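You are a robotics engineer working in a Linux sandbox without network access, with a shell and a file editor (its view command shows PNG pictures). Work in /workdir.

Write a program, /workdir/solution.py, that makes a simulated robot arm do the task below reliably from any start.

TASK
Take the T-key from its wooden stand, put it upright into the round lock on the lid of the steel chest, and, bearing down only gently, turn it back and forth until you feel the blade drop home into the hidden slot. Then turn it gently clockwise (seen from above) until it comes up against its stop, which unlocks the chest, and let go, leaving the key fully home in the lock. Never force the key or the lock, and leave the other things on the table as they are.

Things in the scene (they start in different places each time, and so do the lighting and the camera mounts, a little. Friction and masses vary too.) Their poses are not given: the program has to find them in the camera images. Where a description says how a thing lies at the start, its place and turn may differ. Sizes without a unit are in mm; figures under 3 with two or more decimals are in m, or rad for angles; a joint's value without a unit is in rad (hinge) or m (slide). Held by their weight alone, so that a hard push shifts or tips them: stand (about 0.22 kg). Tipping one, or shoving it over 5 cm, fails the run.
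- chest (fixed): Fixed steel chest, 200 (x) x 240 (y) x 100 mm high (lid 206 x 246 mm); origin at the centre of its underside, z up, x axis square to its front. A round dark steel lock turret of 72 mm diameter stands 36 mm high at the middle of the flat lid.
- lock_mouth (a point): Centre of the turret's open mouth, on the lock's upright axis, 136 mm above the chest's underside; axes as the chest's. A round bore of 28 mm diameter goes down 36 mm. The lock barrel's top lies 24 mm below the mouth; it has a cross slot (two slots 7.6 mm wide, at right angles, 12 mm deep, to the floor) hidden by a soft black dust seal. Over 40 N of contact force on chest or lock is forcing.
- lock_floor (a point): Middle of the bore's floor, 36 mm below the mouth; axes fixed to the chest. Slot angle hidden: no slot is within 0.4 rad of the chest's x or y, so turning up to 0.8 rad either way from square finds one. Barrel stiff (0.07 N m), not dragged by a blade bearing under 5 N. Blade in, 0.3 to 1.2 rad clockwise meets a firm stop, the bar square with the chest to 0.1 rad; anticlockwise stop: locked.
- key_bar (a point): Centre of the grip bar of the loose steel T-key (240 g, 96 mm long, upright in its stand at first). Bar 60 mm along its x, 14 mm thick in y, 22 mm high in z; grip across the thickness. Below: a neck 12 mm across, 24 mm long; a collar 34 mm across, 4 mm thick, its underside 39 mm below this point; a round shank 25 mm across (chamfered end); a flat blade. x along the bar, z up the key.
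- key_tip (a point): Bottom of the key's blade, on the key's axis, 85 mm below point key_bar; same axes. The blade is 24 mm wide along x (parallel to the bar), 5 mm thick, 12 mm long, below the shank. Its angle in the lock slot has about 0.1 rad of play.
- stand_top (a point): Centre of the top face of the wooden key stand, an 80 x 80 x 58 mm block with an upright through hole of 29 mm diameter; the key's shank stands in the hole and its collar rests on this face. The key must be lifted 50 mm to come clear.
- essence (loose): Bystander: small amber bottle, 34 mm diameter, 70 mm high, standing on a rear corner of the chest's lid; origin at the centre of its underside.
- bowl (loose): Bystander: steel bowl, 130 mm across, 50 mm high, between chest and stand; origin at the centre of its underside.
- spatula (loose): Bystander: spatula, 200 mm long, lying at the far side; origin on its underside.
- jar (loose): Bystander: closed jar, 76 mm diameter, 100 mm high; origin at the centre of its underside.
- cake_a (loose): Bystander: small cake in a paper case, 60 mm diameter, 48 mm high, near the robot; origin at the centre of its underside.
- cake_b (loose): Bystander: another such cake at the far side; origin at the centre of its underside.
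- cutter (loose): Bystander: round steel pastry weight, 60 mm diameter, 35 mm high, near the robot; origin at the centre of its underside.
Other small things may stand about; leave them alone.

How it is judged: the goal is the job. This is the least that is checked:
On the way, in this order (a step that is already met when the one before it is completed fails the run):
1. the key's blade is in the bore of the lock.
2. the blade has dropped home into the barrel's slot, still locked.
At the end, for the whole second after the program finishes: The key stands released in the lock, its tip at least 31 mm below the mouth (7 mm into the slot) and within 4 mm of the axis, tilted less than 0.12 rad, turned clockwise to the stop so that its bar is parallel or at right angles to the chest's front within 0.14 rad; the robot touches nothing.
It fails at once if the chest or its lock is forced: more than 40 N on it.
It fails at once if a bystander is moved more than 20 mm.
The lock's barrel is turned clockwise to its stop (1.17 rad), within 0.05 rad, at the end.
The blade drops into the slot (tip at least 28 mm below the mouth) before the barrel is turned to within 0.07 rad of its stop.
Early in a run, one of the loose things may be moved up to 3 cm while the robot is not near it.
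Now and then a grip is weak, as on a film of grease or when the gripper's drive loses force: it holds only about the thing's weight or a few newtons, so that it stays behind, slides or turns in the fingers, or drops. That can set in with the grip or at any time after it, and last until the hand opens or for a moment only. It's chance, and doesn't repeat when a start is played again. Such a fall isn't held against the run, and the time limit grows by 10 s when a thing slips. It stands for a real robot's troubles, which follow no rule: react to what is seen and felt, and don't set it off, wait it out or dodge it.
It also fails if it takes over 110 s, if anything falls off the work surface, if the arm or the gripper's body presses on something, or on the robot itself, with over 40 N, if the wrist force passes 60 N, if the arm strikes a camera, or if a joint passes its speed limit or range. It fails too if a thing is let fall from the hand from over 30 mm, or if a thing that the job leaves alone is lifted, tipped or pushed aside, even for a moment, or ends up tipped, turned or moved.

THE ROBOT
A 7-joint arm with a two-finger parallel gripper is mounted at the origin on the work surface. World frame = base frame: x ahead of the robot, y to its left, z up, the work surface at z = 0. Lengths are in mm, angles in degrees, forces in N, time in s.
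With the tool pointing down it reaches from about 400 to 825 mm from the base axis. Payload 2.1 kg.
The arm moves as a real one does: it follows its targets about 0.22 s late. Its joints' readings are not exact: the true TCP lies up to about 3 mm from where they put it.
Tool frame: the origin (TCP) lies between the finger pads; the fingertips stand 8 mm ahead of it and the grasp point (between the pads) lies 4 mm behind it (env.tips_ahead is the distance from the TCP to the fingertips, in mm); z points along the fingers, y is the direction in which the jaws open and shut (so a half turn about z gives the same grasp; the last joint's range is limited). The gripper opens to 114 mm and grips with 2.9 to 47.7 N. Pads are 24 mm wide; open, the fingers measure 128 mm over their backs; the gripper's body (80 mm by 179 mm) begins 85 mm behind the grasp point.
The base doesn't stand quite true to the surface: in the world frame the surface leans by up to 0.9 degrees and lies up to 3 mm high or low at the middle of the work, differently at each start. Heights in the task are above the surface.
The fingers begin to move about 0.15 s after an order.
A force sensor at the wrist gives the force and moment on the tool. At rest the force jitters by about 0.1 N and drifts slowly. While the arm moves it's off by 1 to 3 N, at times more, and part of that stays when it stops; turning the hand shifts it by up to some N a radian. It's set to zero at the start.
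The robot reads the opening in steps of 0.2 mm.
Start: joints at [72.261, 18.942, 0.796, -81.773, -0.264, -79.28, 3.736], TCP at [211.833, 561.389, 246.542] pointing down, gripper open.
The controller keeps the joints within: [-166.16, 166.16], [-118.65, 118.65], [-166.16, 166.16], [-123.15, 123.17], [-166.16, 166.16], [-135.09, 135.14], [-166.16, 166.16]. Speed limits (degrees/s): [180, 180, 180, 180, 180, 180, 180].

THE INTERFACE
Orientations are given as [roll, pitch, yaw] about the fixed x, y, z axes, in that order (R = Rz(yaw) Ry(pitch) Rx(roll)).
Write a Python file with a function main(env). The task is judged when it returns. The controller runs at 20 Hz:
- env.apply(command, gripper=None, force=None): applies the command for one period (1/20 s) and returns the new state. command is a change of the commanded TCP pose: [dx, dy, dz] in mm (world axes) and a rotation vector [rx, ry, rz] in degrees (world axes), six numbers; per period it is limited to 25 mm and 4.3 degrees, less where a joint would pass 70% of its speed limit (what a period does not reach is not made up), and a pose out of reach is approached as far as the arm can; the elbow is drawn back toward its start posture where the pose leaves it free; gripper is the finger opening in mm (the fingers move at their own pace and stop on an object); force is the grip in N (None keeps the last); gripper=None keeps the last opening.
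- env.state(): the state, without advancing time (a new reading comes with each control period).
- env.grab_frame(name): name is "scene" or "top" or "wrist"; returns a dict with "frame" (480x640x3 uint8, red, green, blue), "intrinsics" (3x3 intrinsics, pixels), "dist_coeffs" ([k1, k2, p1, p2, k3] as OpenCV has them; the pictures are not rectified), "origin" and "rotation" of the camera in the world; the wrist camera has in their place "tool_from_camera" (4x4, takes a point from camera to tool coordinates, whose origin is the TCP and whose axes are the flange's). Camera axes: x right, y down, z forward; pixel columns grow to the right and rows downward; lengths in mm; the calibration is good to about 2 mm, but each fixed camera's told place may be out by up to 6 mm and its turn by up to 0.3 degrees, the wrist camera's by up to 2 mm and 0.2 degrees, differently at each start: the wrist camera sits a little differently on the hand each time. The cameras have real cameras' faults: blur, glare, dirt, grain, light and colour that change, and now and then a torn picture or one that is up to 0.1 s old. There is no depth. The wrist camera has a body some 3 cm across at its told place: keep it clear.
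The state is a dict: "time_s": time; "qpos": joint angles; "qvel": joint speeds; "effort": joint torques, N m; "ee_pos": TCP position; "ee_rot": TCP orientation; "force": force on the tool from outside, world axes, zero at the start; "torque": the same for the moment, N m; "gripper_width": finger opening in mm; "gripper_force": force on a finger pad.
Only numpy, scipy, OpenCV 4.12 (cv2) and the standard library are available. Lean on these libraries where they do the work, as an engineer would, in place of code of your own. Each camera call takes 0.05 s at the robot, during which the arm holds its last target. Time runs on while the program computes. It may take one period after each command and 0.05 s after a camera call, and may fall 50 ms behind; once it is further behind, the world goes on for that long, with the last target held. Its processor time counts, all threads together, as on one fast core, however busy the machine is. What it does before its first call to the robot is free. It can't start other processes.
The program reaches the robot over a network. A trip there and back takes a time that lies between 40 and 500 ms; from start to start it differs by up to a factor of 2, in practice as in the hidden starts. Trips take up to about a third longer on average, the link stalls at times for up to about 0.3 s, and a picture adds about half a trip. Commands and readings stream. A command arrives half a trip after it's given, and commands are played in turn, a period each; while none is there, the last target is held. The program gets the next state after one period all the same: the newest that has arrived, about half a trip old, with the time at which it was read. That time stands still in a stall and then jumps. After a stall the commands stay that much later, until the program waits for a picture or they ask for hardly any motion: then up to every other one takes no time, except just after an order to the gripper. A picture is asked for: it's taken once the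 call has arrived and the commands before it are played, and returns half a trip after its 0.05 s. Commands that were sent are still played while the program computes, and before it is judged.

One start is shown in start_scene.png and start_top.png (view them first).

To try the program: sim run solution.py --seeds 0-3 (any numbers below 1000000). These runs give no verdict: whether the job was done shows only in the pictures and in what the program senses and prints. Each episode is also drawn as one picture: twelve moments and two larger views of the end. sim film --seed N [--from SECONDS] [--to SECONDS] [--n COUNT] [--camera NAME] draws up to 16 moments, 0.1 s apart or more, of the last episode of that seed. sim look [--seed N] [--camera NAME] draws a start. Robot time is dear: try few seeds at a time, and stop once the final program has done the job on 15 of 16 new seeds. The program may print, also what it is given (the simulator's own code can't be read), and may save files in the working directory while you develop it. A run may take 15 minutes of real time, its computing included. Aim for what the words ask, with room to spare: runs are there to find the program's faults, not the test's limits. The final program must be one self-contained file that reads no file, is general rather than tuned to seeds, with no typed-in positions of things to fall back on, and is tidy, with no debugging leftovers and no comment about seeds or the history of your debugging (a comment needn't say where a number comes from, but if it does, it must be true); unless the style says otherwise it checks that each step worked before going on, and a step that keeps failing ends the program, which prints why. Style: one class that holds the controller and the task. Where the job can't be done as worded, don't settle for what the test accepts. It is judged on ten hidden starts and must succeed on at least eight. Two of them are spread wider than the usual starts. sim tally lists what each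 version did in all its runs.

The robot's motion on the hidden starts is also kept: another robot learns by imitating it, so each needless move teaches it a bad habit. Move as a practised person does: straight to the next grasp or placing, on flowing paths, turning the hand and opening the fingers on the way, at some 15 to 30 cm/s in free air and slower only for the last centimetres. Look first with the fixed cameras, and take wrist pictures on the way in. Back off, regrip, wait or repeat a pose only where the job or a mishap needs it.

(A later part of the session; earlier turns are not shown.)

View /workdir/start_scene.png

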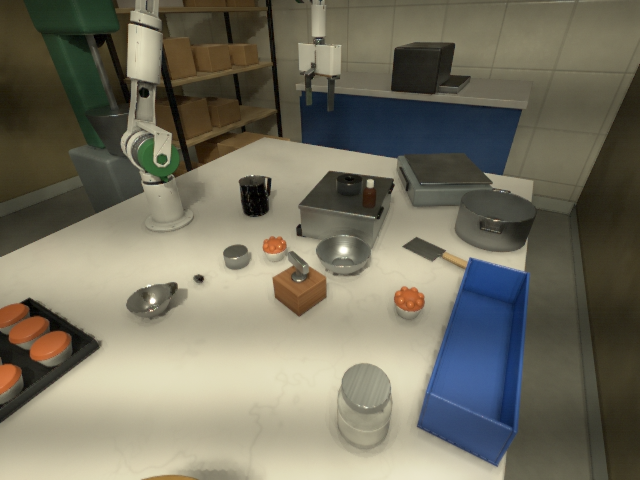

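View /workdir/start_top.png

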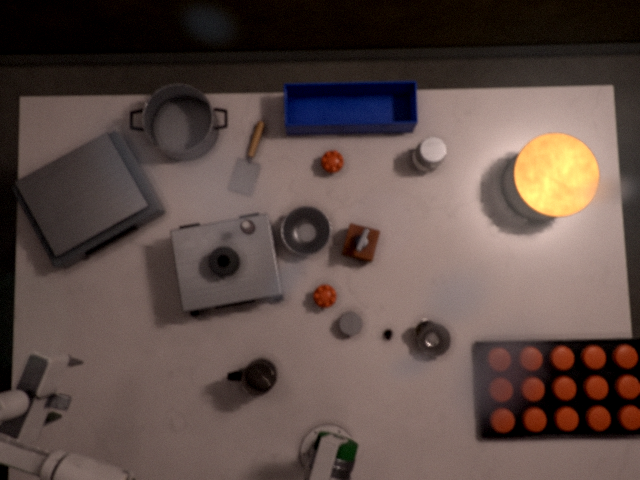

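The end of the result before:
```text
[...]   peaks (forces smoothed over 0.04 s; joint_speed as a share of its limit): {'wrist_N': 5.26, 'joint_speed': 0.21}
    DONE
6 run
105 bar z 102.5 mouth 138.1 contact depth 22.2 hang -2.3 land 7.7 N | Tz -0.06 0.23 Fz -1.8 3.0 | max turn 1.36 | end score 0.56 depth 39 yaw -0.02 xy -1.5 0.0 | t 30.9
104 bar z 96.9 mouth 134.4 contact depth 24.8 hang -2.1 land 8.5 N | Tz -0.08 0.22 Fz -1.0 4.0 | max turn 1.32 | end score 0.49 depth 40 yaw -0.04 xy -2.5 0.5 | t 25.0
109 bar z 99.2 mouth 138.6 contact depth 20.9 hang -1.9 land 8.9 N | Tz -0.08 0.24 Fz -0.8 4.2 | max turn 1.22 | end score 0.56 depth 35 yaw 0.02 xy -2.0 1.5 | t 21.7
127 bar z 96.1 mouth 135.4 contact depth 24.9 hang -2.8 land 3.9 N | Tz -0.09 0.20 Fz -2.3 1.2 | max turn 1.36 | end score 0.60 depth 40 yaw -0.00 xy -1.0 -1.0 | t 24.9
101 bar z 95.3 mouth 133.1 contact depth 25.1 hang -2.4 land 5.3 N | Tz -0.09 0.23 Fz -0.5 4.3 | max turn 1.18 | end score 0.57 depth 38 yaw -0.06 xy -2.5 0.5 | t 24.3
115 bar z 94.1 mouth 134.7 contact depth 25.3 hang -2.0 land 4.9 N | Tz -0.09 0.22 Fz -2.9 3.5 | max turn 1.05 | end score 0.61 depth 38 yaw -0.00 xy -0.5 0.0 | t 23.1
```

```bash
cd /workdir && sim run solution.py --seeds 200-203
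```

```text
seed 200: ran (26.09 s, 0.25 s of it while the program computed)
  peaks (forces smoothed over 0.04 s; joint_speed as a share of its limit): {'wrist_N': 4.61, 'joint_speed': 0.21}
  printed:
    Done: the key is home and turned to its stop.
seed 201: ran (25.01 s, 0.28 s of it while the program computed)
  peaks (forces smoothed over 0.04 s; joint_speed as a share of its limit): {'wrist_N': 3.46, 'joint_speed': 0.27}
  printed:
    Done: the key is home and turned to its stop.
seed 202: ran (23.77 s, 0.12 s of it while the program computed)
  peaks (forces smoothed over 0.04 s; joint_speed as a share of its limit): {'wrist_N': 4.89, 'joint_speed': 0.22}
  printed:
    Done: the key is home and turned to its stop.
seed 203: ran (25.93 s, 0.23 s of it while the program computed)
  peaks (forces smoothed over 0.04 s; joint_speed as a share of its limit): {'wrist_N': 5.38, 'joint_speed': 0.22}
  printed:
    Done: the key is home and turned to its stop.
seed 200 drawn, picture: /workdir/pics/film_107_200.png
seed 201 drawn, picture: /workdir/pics/film_107_201.png
seed 202 drawn, picture: /workdir/pics/film_107_202.png
seed 203 drawn, picture: /workdir/pics/film_107_203.png
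4 run
```

View /workdir/pics/film_107_200.png

View /workdir/pics/film_107_202.png

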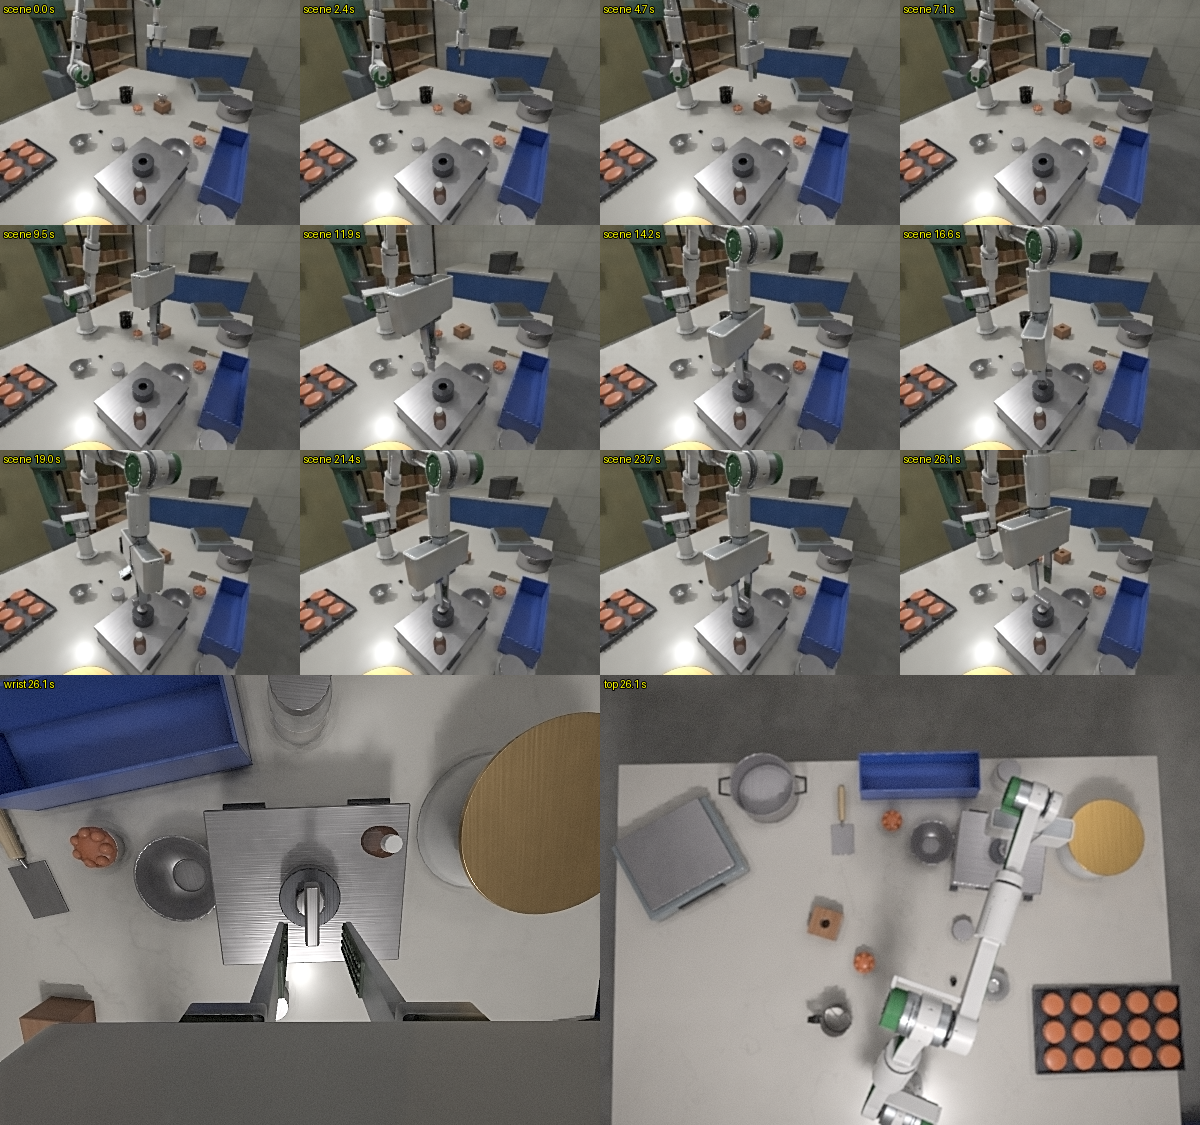

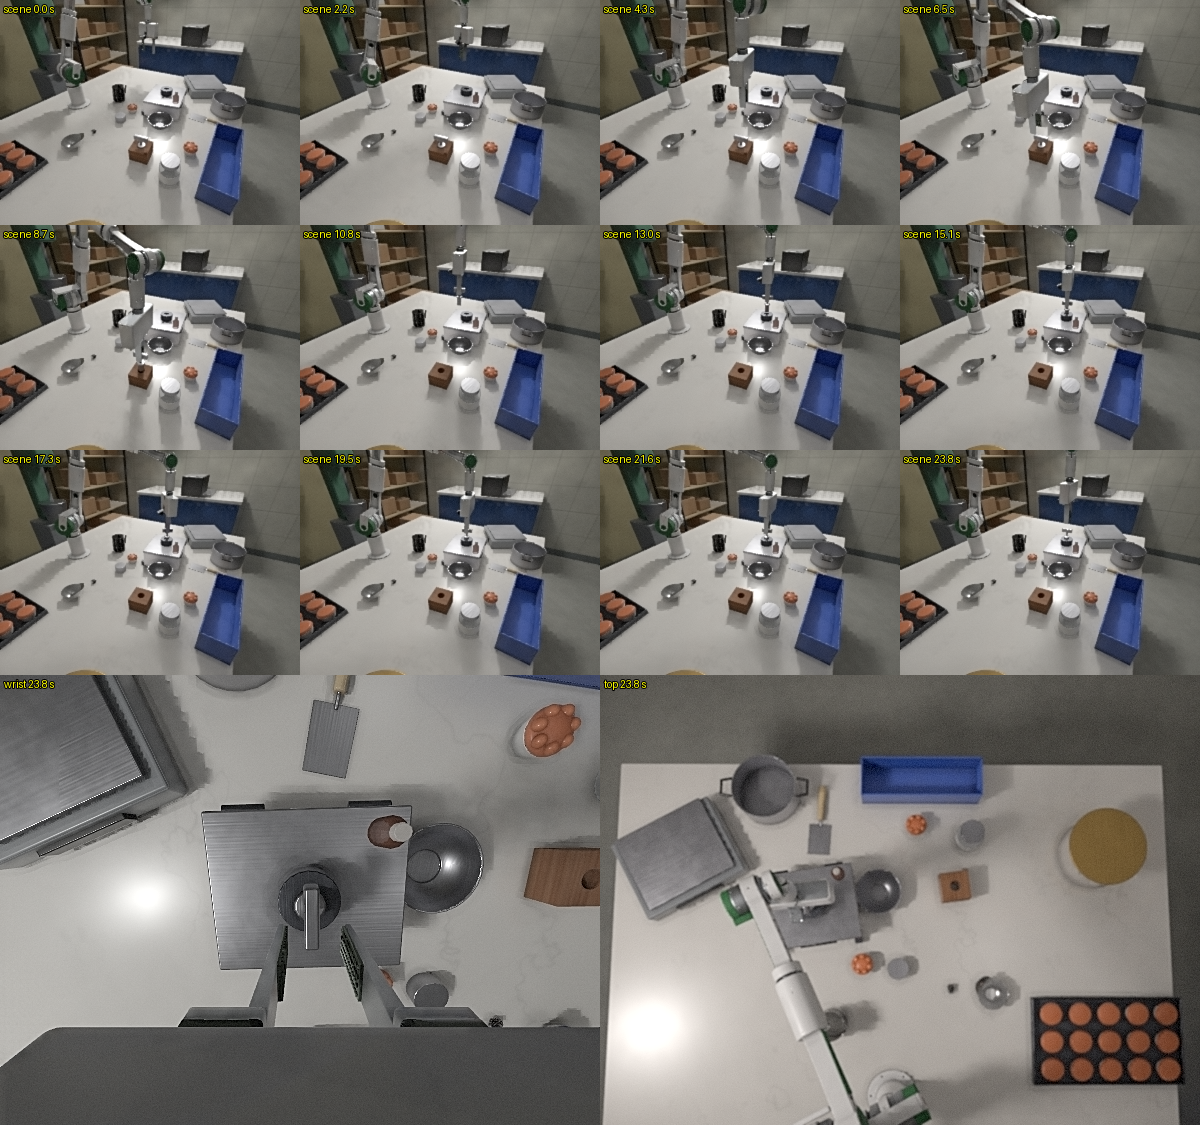

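```bash
cd /workdir && sim run solution.py --seeds 204-209 | grep -v "printed:"
```

```text
seed 204: ran (24.05 s, 0.14 s of it while the program computed)
  peaks (forces smoothed over 0.04 s; joint_speed as a share of its limit): {'wrist_N': 4.25, 'joint_speed': 0.22}
    Done: the key is home and turned to its stop.
seed 205: ran (29.4 s, 0.38 s of it while the program computed)
  peaks (forces smoothed over 0.04 s; joint_speed as a share of its limit): {'wrist_N': 4.48, 'joint_speed': 0.31}
    the grip did not hold
    the key has slid 4 mm in the fingers
    Done: the key is home and turned to its stop.
seed 206: ran (30.65 s, 0.1 s of it while the program computed)
  peaks (forces smoothed over 0.04 s; joint_speed as a share of its limit): {'wrist_N': 3.03, 'joint_speed': 0.22}
    the grip did not hold
    Done: the key is home and turned to its stop.
seed 207: ran (27.92 s, 0.16 s of it while the program computed)
  peaks (forces smoothed over 0.04 s; joint_speed as a share of its limit): {'wrist_N': 5.69, 'joint_speed': 0.22}
    Done: the key is home and turned to its stop.
seed 208: ran (27.07 s, 0.4 s of it while the program computed)
  peaks (forces smoothed over 0.04 s; joint_speed as a share of its limit): {'wrist_N': 4.77, 'joint_speed': 0.22}
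    Done: the key is home and turned to its stop.
seed 209: ran (25.87 s, 0.28 s of it while the program computed)
  peaks (forces smoothed over 0.04 s; joint_speed as a share of its limit): {'wrist_N': 4.87, 'joint_speed': 0.22}
    Done: the key is home and turned to its stop.
seed 204 drawn, picture: /workdir/pics/film_113_204.png
seed 205 drawn, picture: /workdir/pics/film_113_205.png
seed 206 drawn, picture: /workdir/pics/film_113_206.png
seed 207 drawn, picture: /workdir/pics/film_113_207.png
seed 208 drawn, picture: /workdir/pics/film_113_208.png
seed 209 drawn, picture: /workdir/pics/film_113_209.png
6 run
```

```bash
cd /workdir && sim run solution.py --seeds 210-215 | grep -v "printed:"; sim tally | tail -4
```

```text
seed 210: ran (26.47 s, 0.22 s of it while the program computed)
  peaks (forces smoothed over 0.04 s; joint_speed as a share of its limit): {'wrist_N': 5.42, 'joint_speed': 0.22}
    Done: the key is home and turned to its stop.
seed 211: ran (24.79 s, 0.17 s of it while the program computed)
  peaks (forces smoothed over 0.04 s; joint_speed as a share of its limit): {'wrist_N': 5.69, 'joint_speed': 0.21}
    Done: the key is home and turned to its stop.
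seed 212: ran (25.88 s, 0.24 s of it while the program computed)
  peaks (forces smoothed over 0.04 s; joint_speed as a share of its limit): {'wrist_N': 5.1, 'joint_speed': 0.22}
    Done: the key is home and turned to its stop.
seed 213: ran (24.67 s, 0.34 s of it while the program computed)
  peaks (forces smoothed over 0.04 s; joint_speed as a share of its limit): {'wrist_N': 3.57, 'joint_speed': 0.22}
    Done: the key is home and turned to its stop.
seed 214: ran (26.51 s, 0.2 s of it while the program computed)
  peaks (forces smoothed over 0.04 s; joint_speed as a share of its limit): {'wrist_N': 4.53, 'joint_speed': 0.24}
    Done: the key is home and turned to its stop.
seed 215: ran (24.14 s, 0.16 s of it while the program computed)
  peaks (forces smoothed over 0.04 s; joint_speed as a share of its limit): {'wrist_N': 5.72, 'joint_speed': 0.21}
    Done: the key is home and turned to its stop.
seed 210 drawn, picture: /workdir/pics/film_119_210.png
seed 211 drawn, picture: /workdir/pics/film_119_211.png
seed 212 drawn, picture: /workdir/pics/film_119_212.png
seed 213 drawn, picture: /workdir/pics/film_119_213.png
seed 214 drawn, picture: /workdir/pics/film_119_214.png
seed 215 drawn, picture: /workdir/pics/film_119_215.png
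6 run
version 20, dev/logged.py: 1 runs, on seeds 25; peak wrist force 7 N, highest fall 4 mm, largest shift of a thing to be left alone 2 mm
version 21, dev/logged.py: 1 runs, on seeds 10; peak wrist force 9 N, highest fall 2 mm, largest shift of a thing to be left alone 3 mm
version 22, dev/logged.py: 6 runs, on seeds 101,104-105,109,115,127; peak wrist force 7 N, highest fall 6 mm, largest shift of a thing to be left alone 3 mm
version 23, solution.py as it stands: 16 runs, on seeds 200-215; peak wrist force 6 N, highest fall 6 mm, largest shift of a thing to be left alone 4 mm
```

```bash
cd /workdir && python3 - <<'E'
import cv2,glob,numpy as np
ims=[]
for s in range(200,216):
    im=cv2.imread(glob.glob(f'pics/film_*_{s}.png')[0])
    c=im[675+110:675+310,190:430]
    c=cv2.resize((255*(c/255.)**.75).astype(np.uint8),None,fx=1.5,fy=1.5,interpolation=cv2.INTER_CUBIC)
    cv2.putText(c,str(s),(4,18),0,.6,(0,255,255),2); ims.append(c)
cv2.imwrite('pics/ends.png',np.vstack([np.hstack(ims[i:i+4]) for i in range(0,16,4)]))
E
sim film --seed 205 --camera top --from 0 --to 29 --n 2; sim film --help 2>&1 | head -20
```

View /workdir/pics/ends.png

```text
picture: /workdir/pics/part_1_205.png
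usage: sim film [-h] [--seed SEED] [--from START] [--to STOP] [--n N]
                [--camera CAMERA]

options:
  -h, --help       show this help message and exit
  --seed SEED
  --from START
  --to STOP
  --n N
  --camera CAMERA
```

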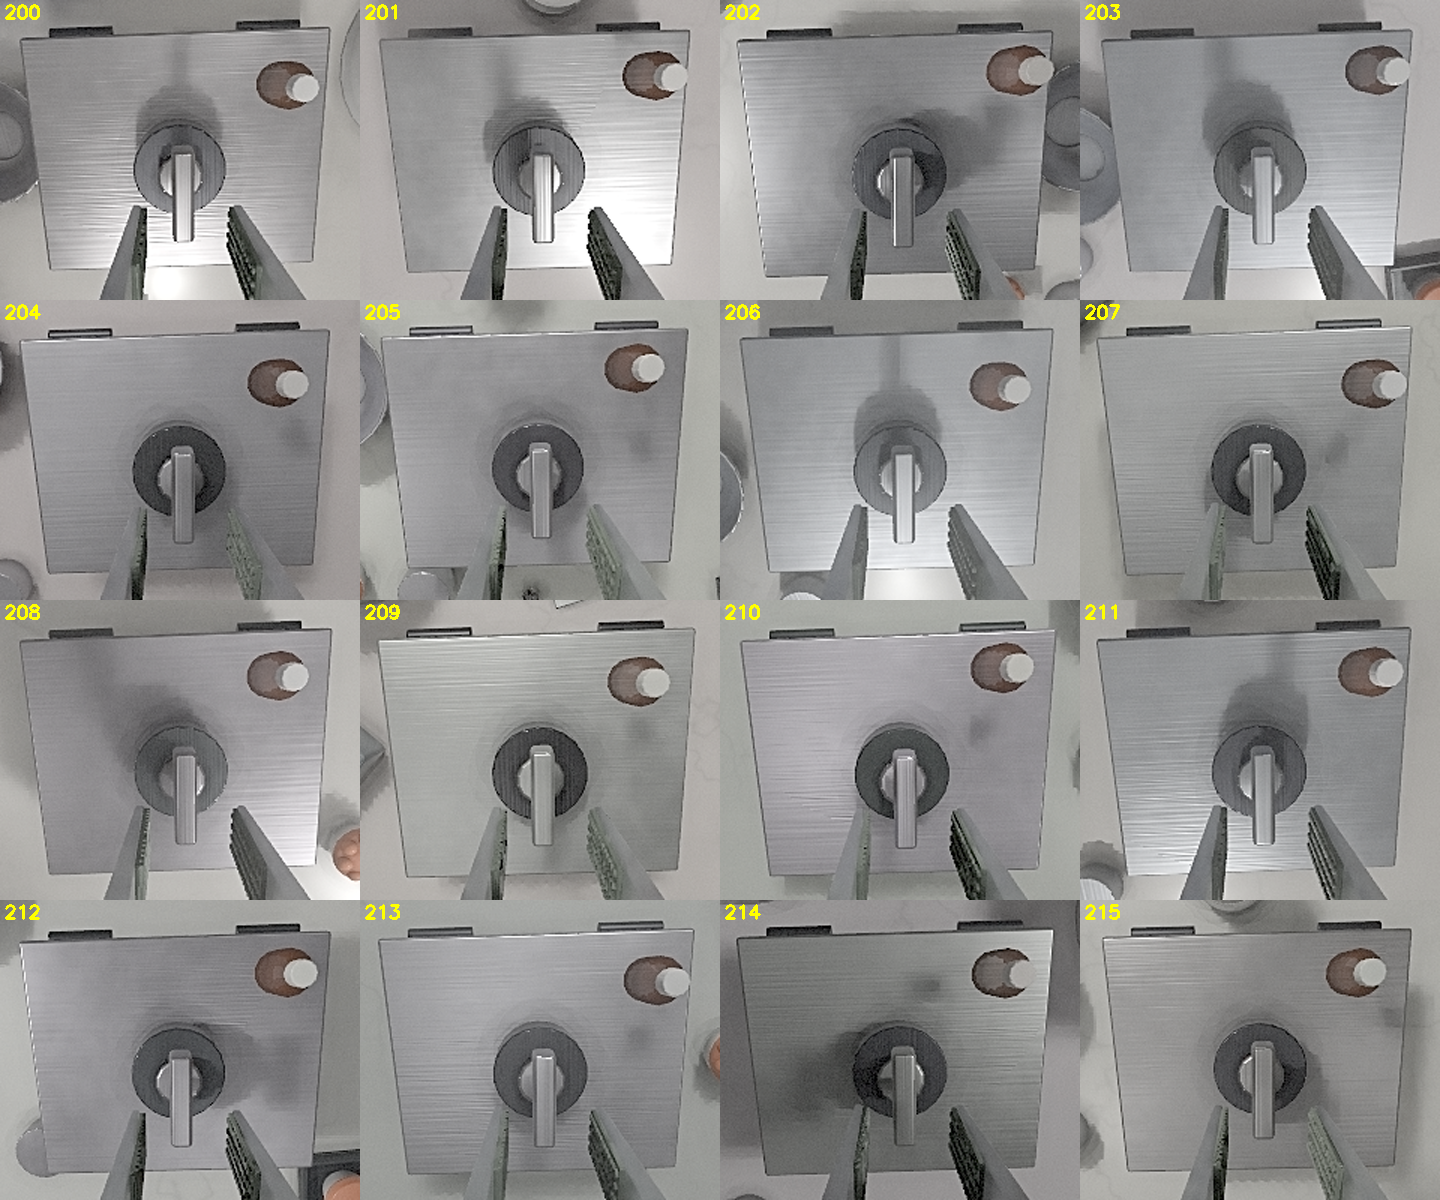

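```bash
cd /workdir && for s in $(seq 200 215); do sim film --seed $s --camera top --from 0 --to 23 --n 2 >/dev/null; done; ls pics/part_*; python3 - <<'E'
import cv2,glob,numpy as np
ims=[]
for s in range(200,216):
    f=sorted(glob.glob(f'pics/part_*_{s}.png'))[-1]
    im=cv2.imread(f); 
    if s==200: print(im.shape)
E
```

View /workdir/pics/part_1_205.png

```text
pics/part_0_23.png
pics/part_10_208.png
pics/part_11_209.png
pics/part_12_210.png
pics/part_13_211.png
pics/part_14_212.png
pics/part_15_213.png
pics/part_16_214.png
pics/part_17_215.png
pics/part_1_205.png
pics/part_2_200.png
pics/part_3_201.png
pics/part_4_202.png
pics/part_5_203.png
pics/part_6_204.png
pics/part_7_205.png
pics/part_8_206.png
pics/part_9_207.png
(450, 1200, 3)
```

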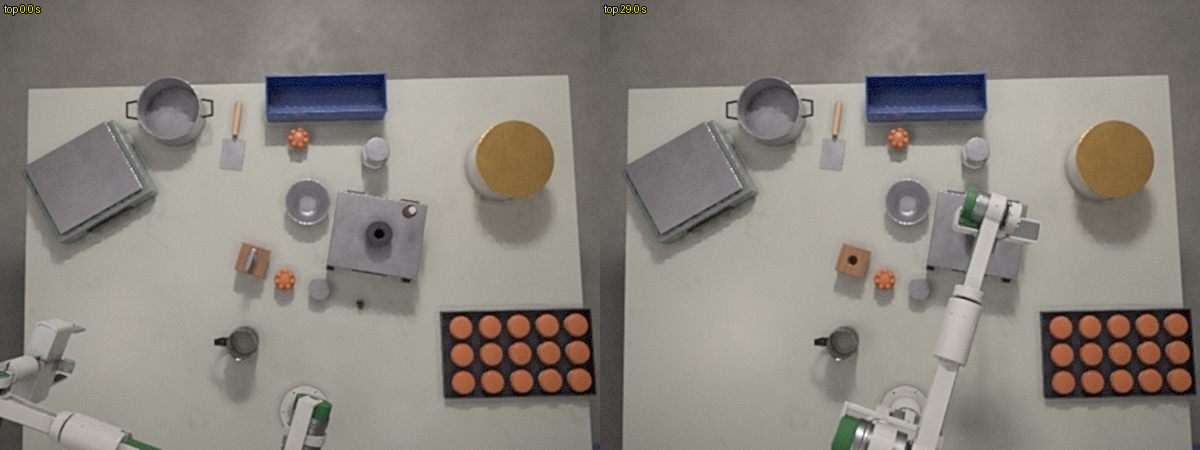

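```bash
cd /workdir && python3 - <<'E'
import cv2,glob,numpy as np
ims=[]
for s in range(200,216):
    im=cv2.imread(sorted(glob.glob(f'pics/part_*_{s}.png'))[-1]).astype(np.float32)
    a,b=(cv2.GaussianBlur(np.log(x+8),(0,0),.8) for x in (im[:,:600],im[:,600:]))
    d=b-a; d-=np.median(d,axis=(0,1))
    c=np.clip(128+300*d,0,255).astype(np.uint8)[90:340,170:460]
    c=cv2.resize(c,None,fx=1.35,fy=1.35,interpolation=cv2.INTER_CUBIC)
    cv2.putText(c,str(s),(4,18),0,.6,(0,255,255),2); ims.append(c)
cv2.imwrite('pics/diffs.png',np.vstack([np.hstack(ims[i:i+4]) for i in range(0,16,4)]))
E
```

View /workdir/pics/diffs.png

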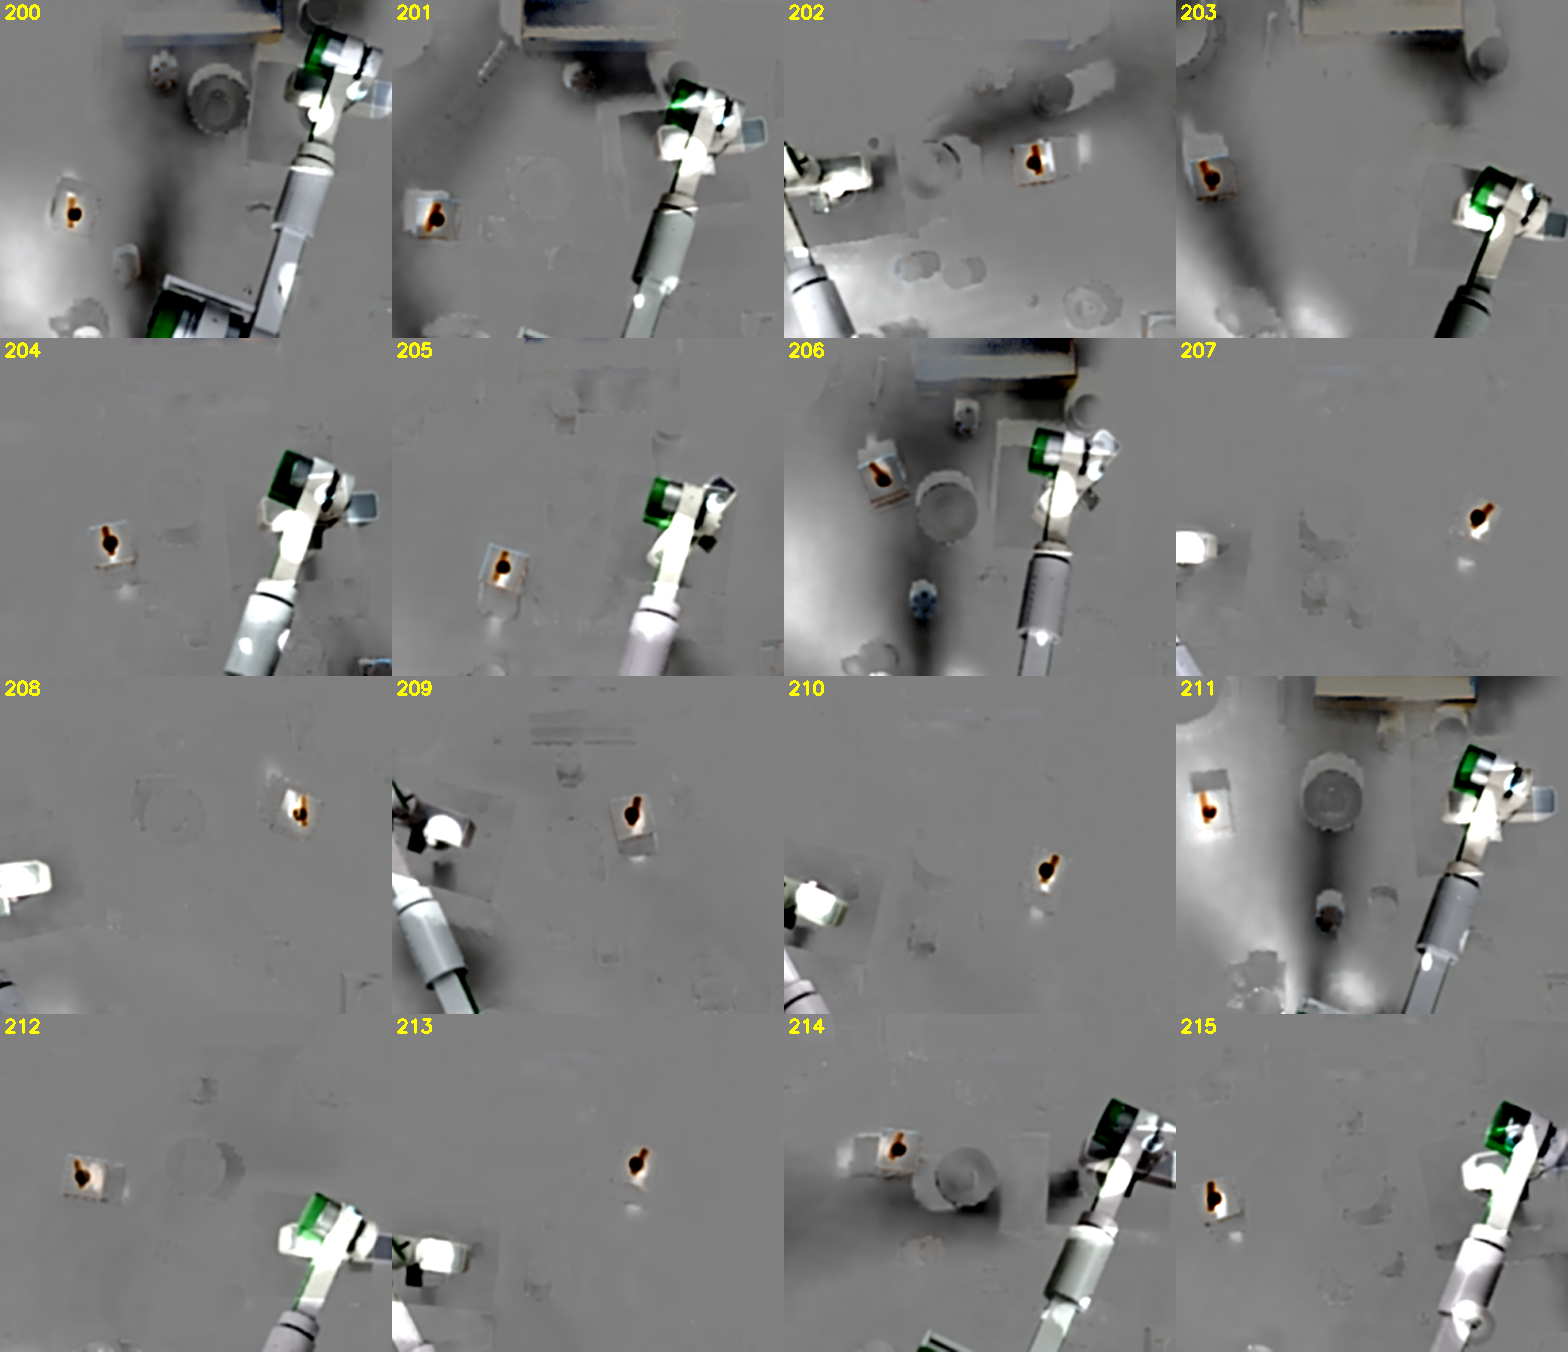

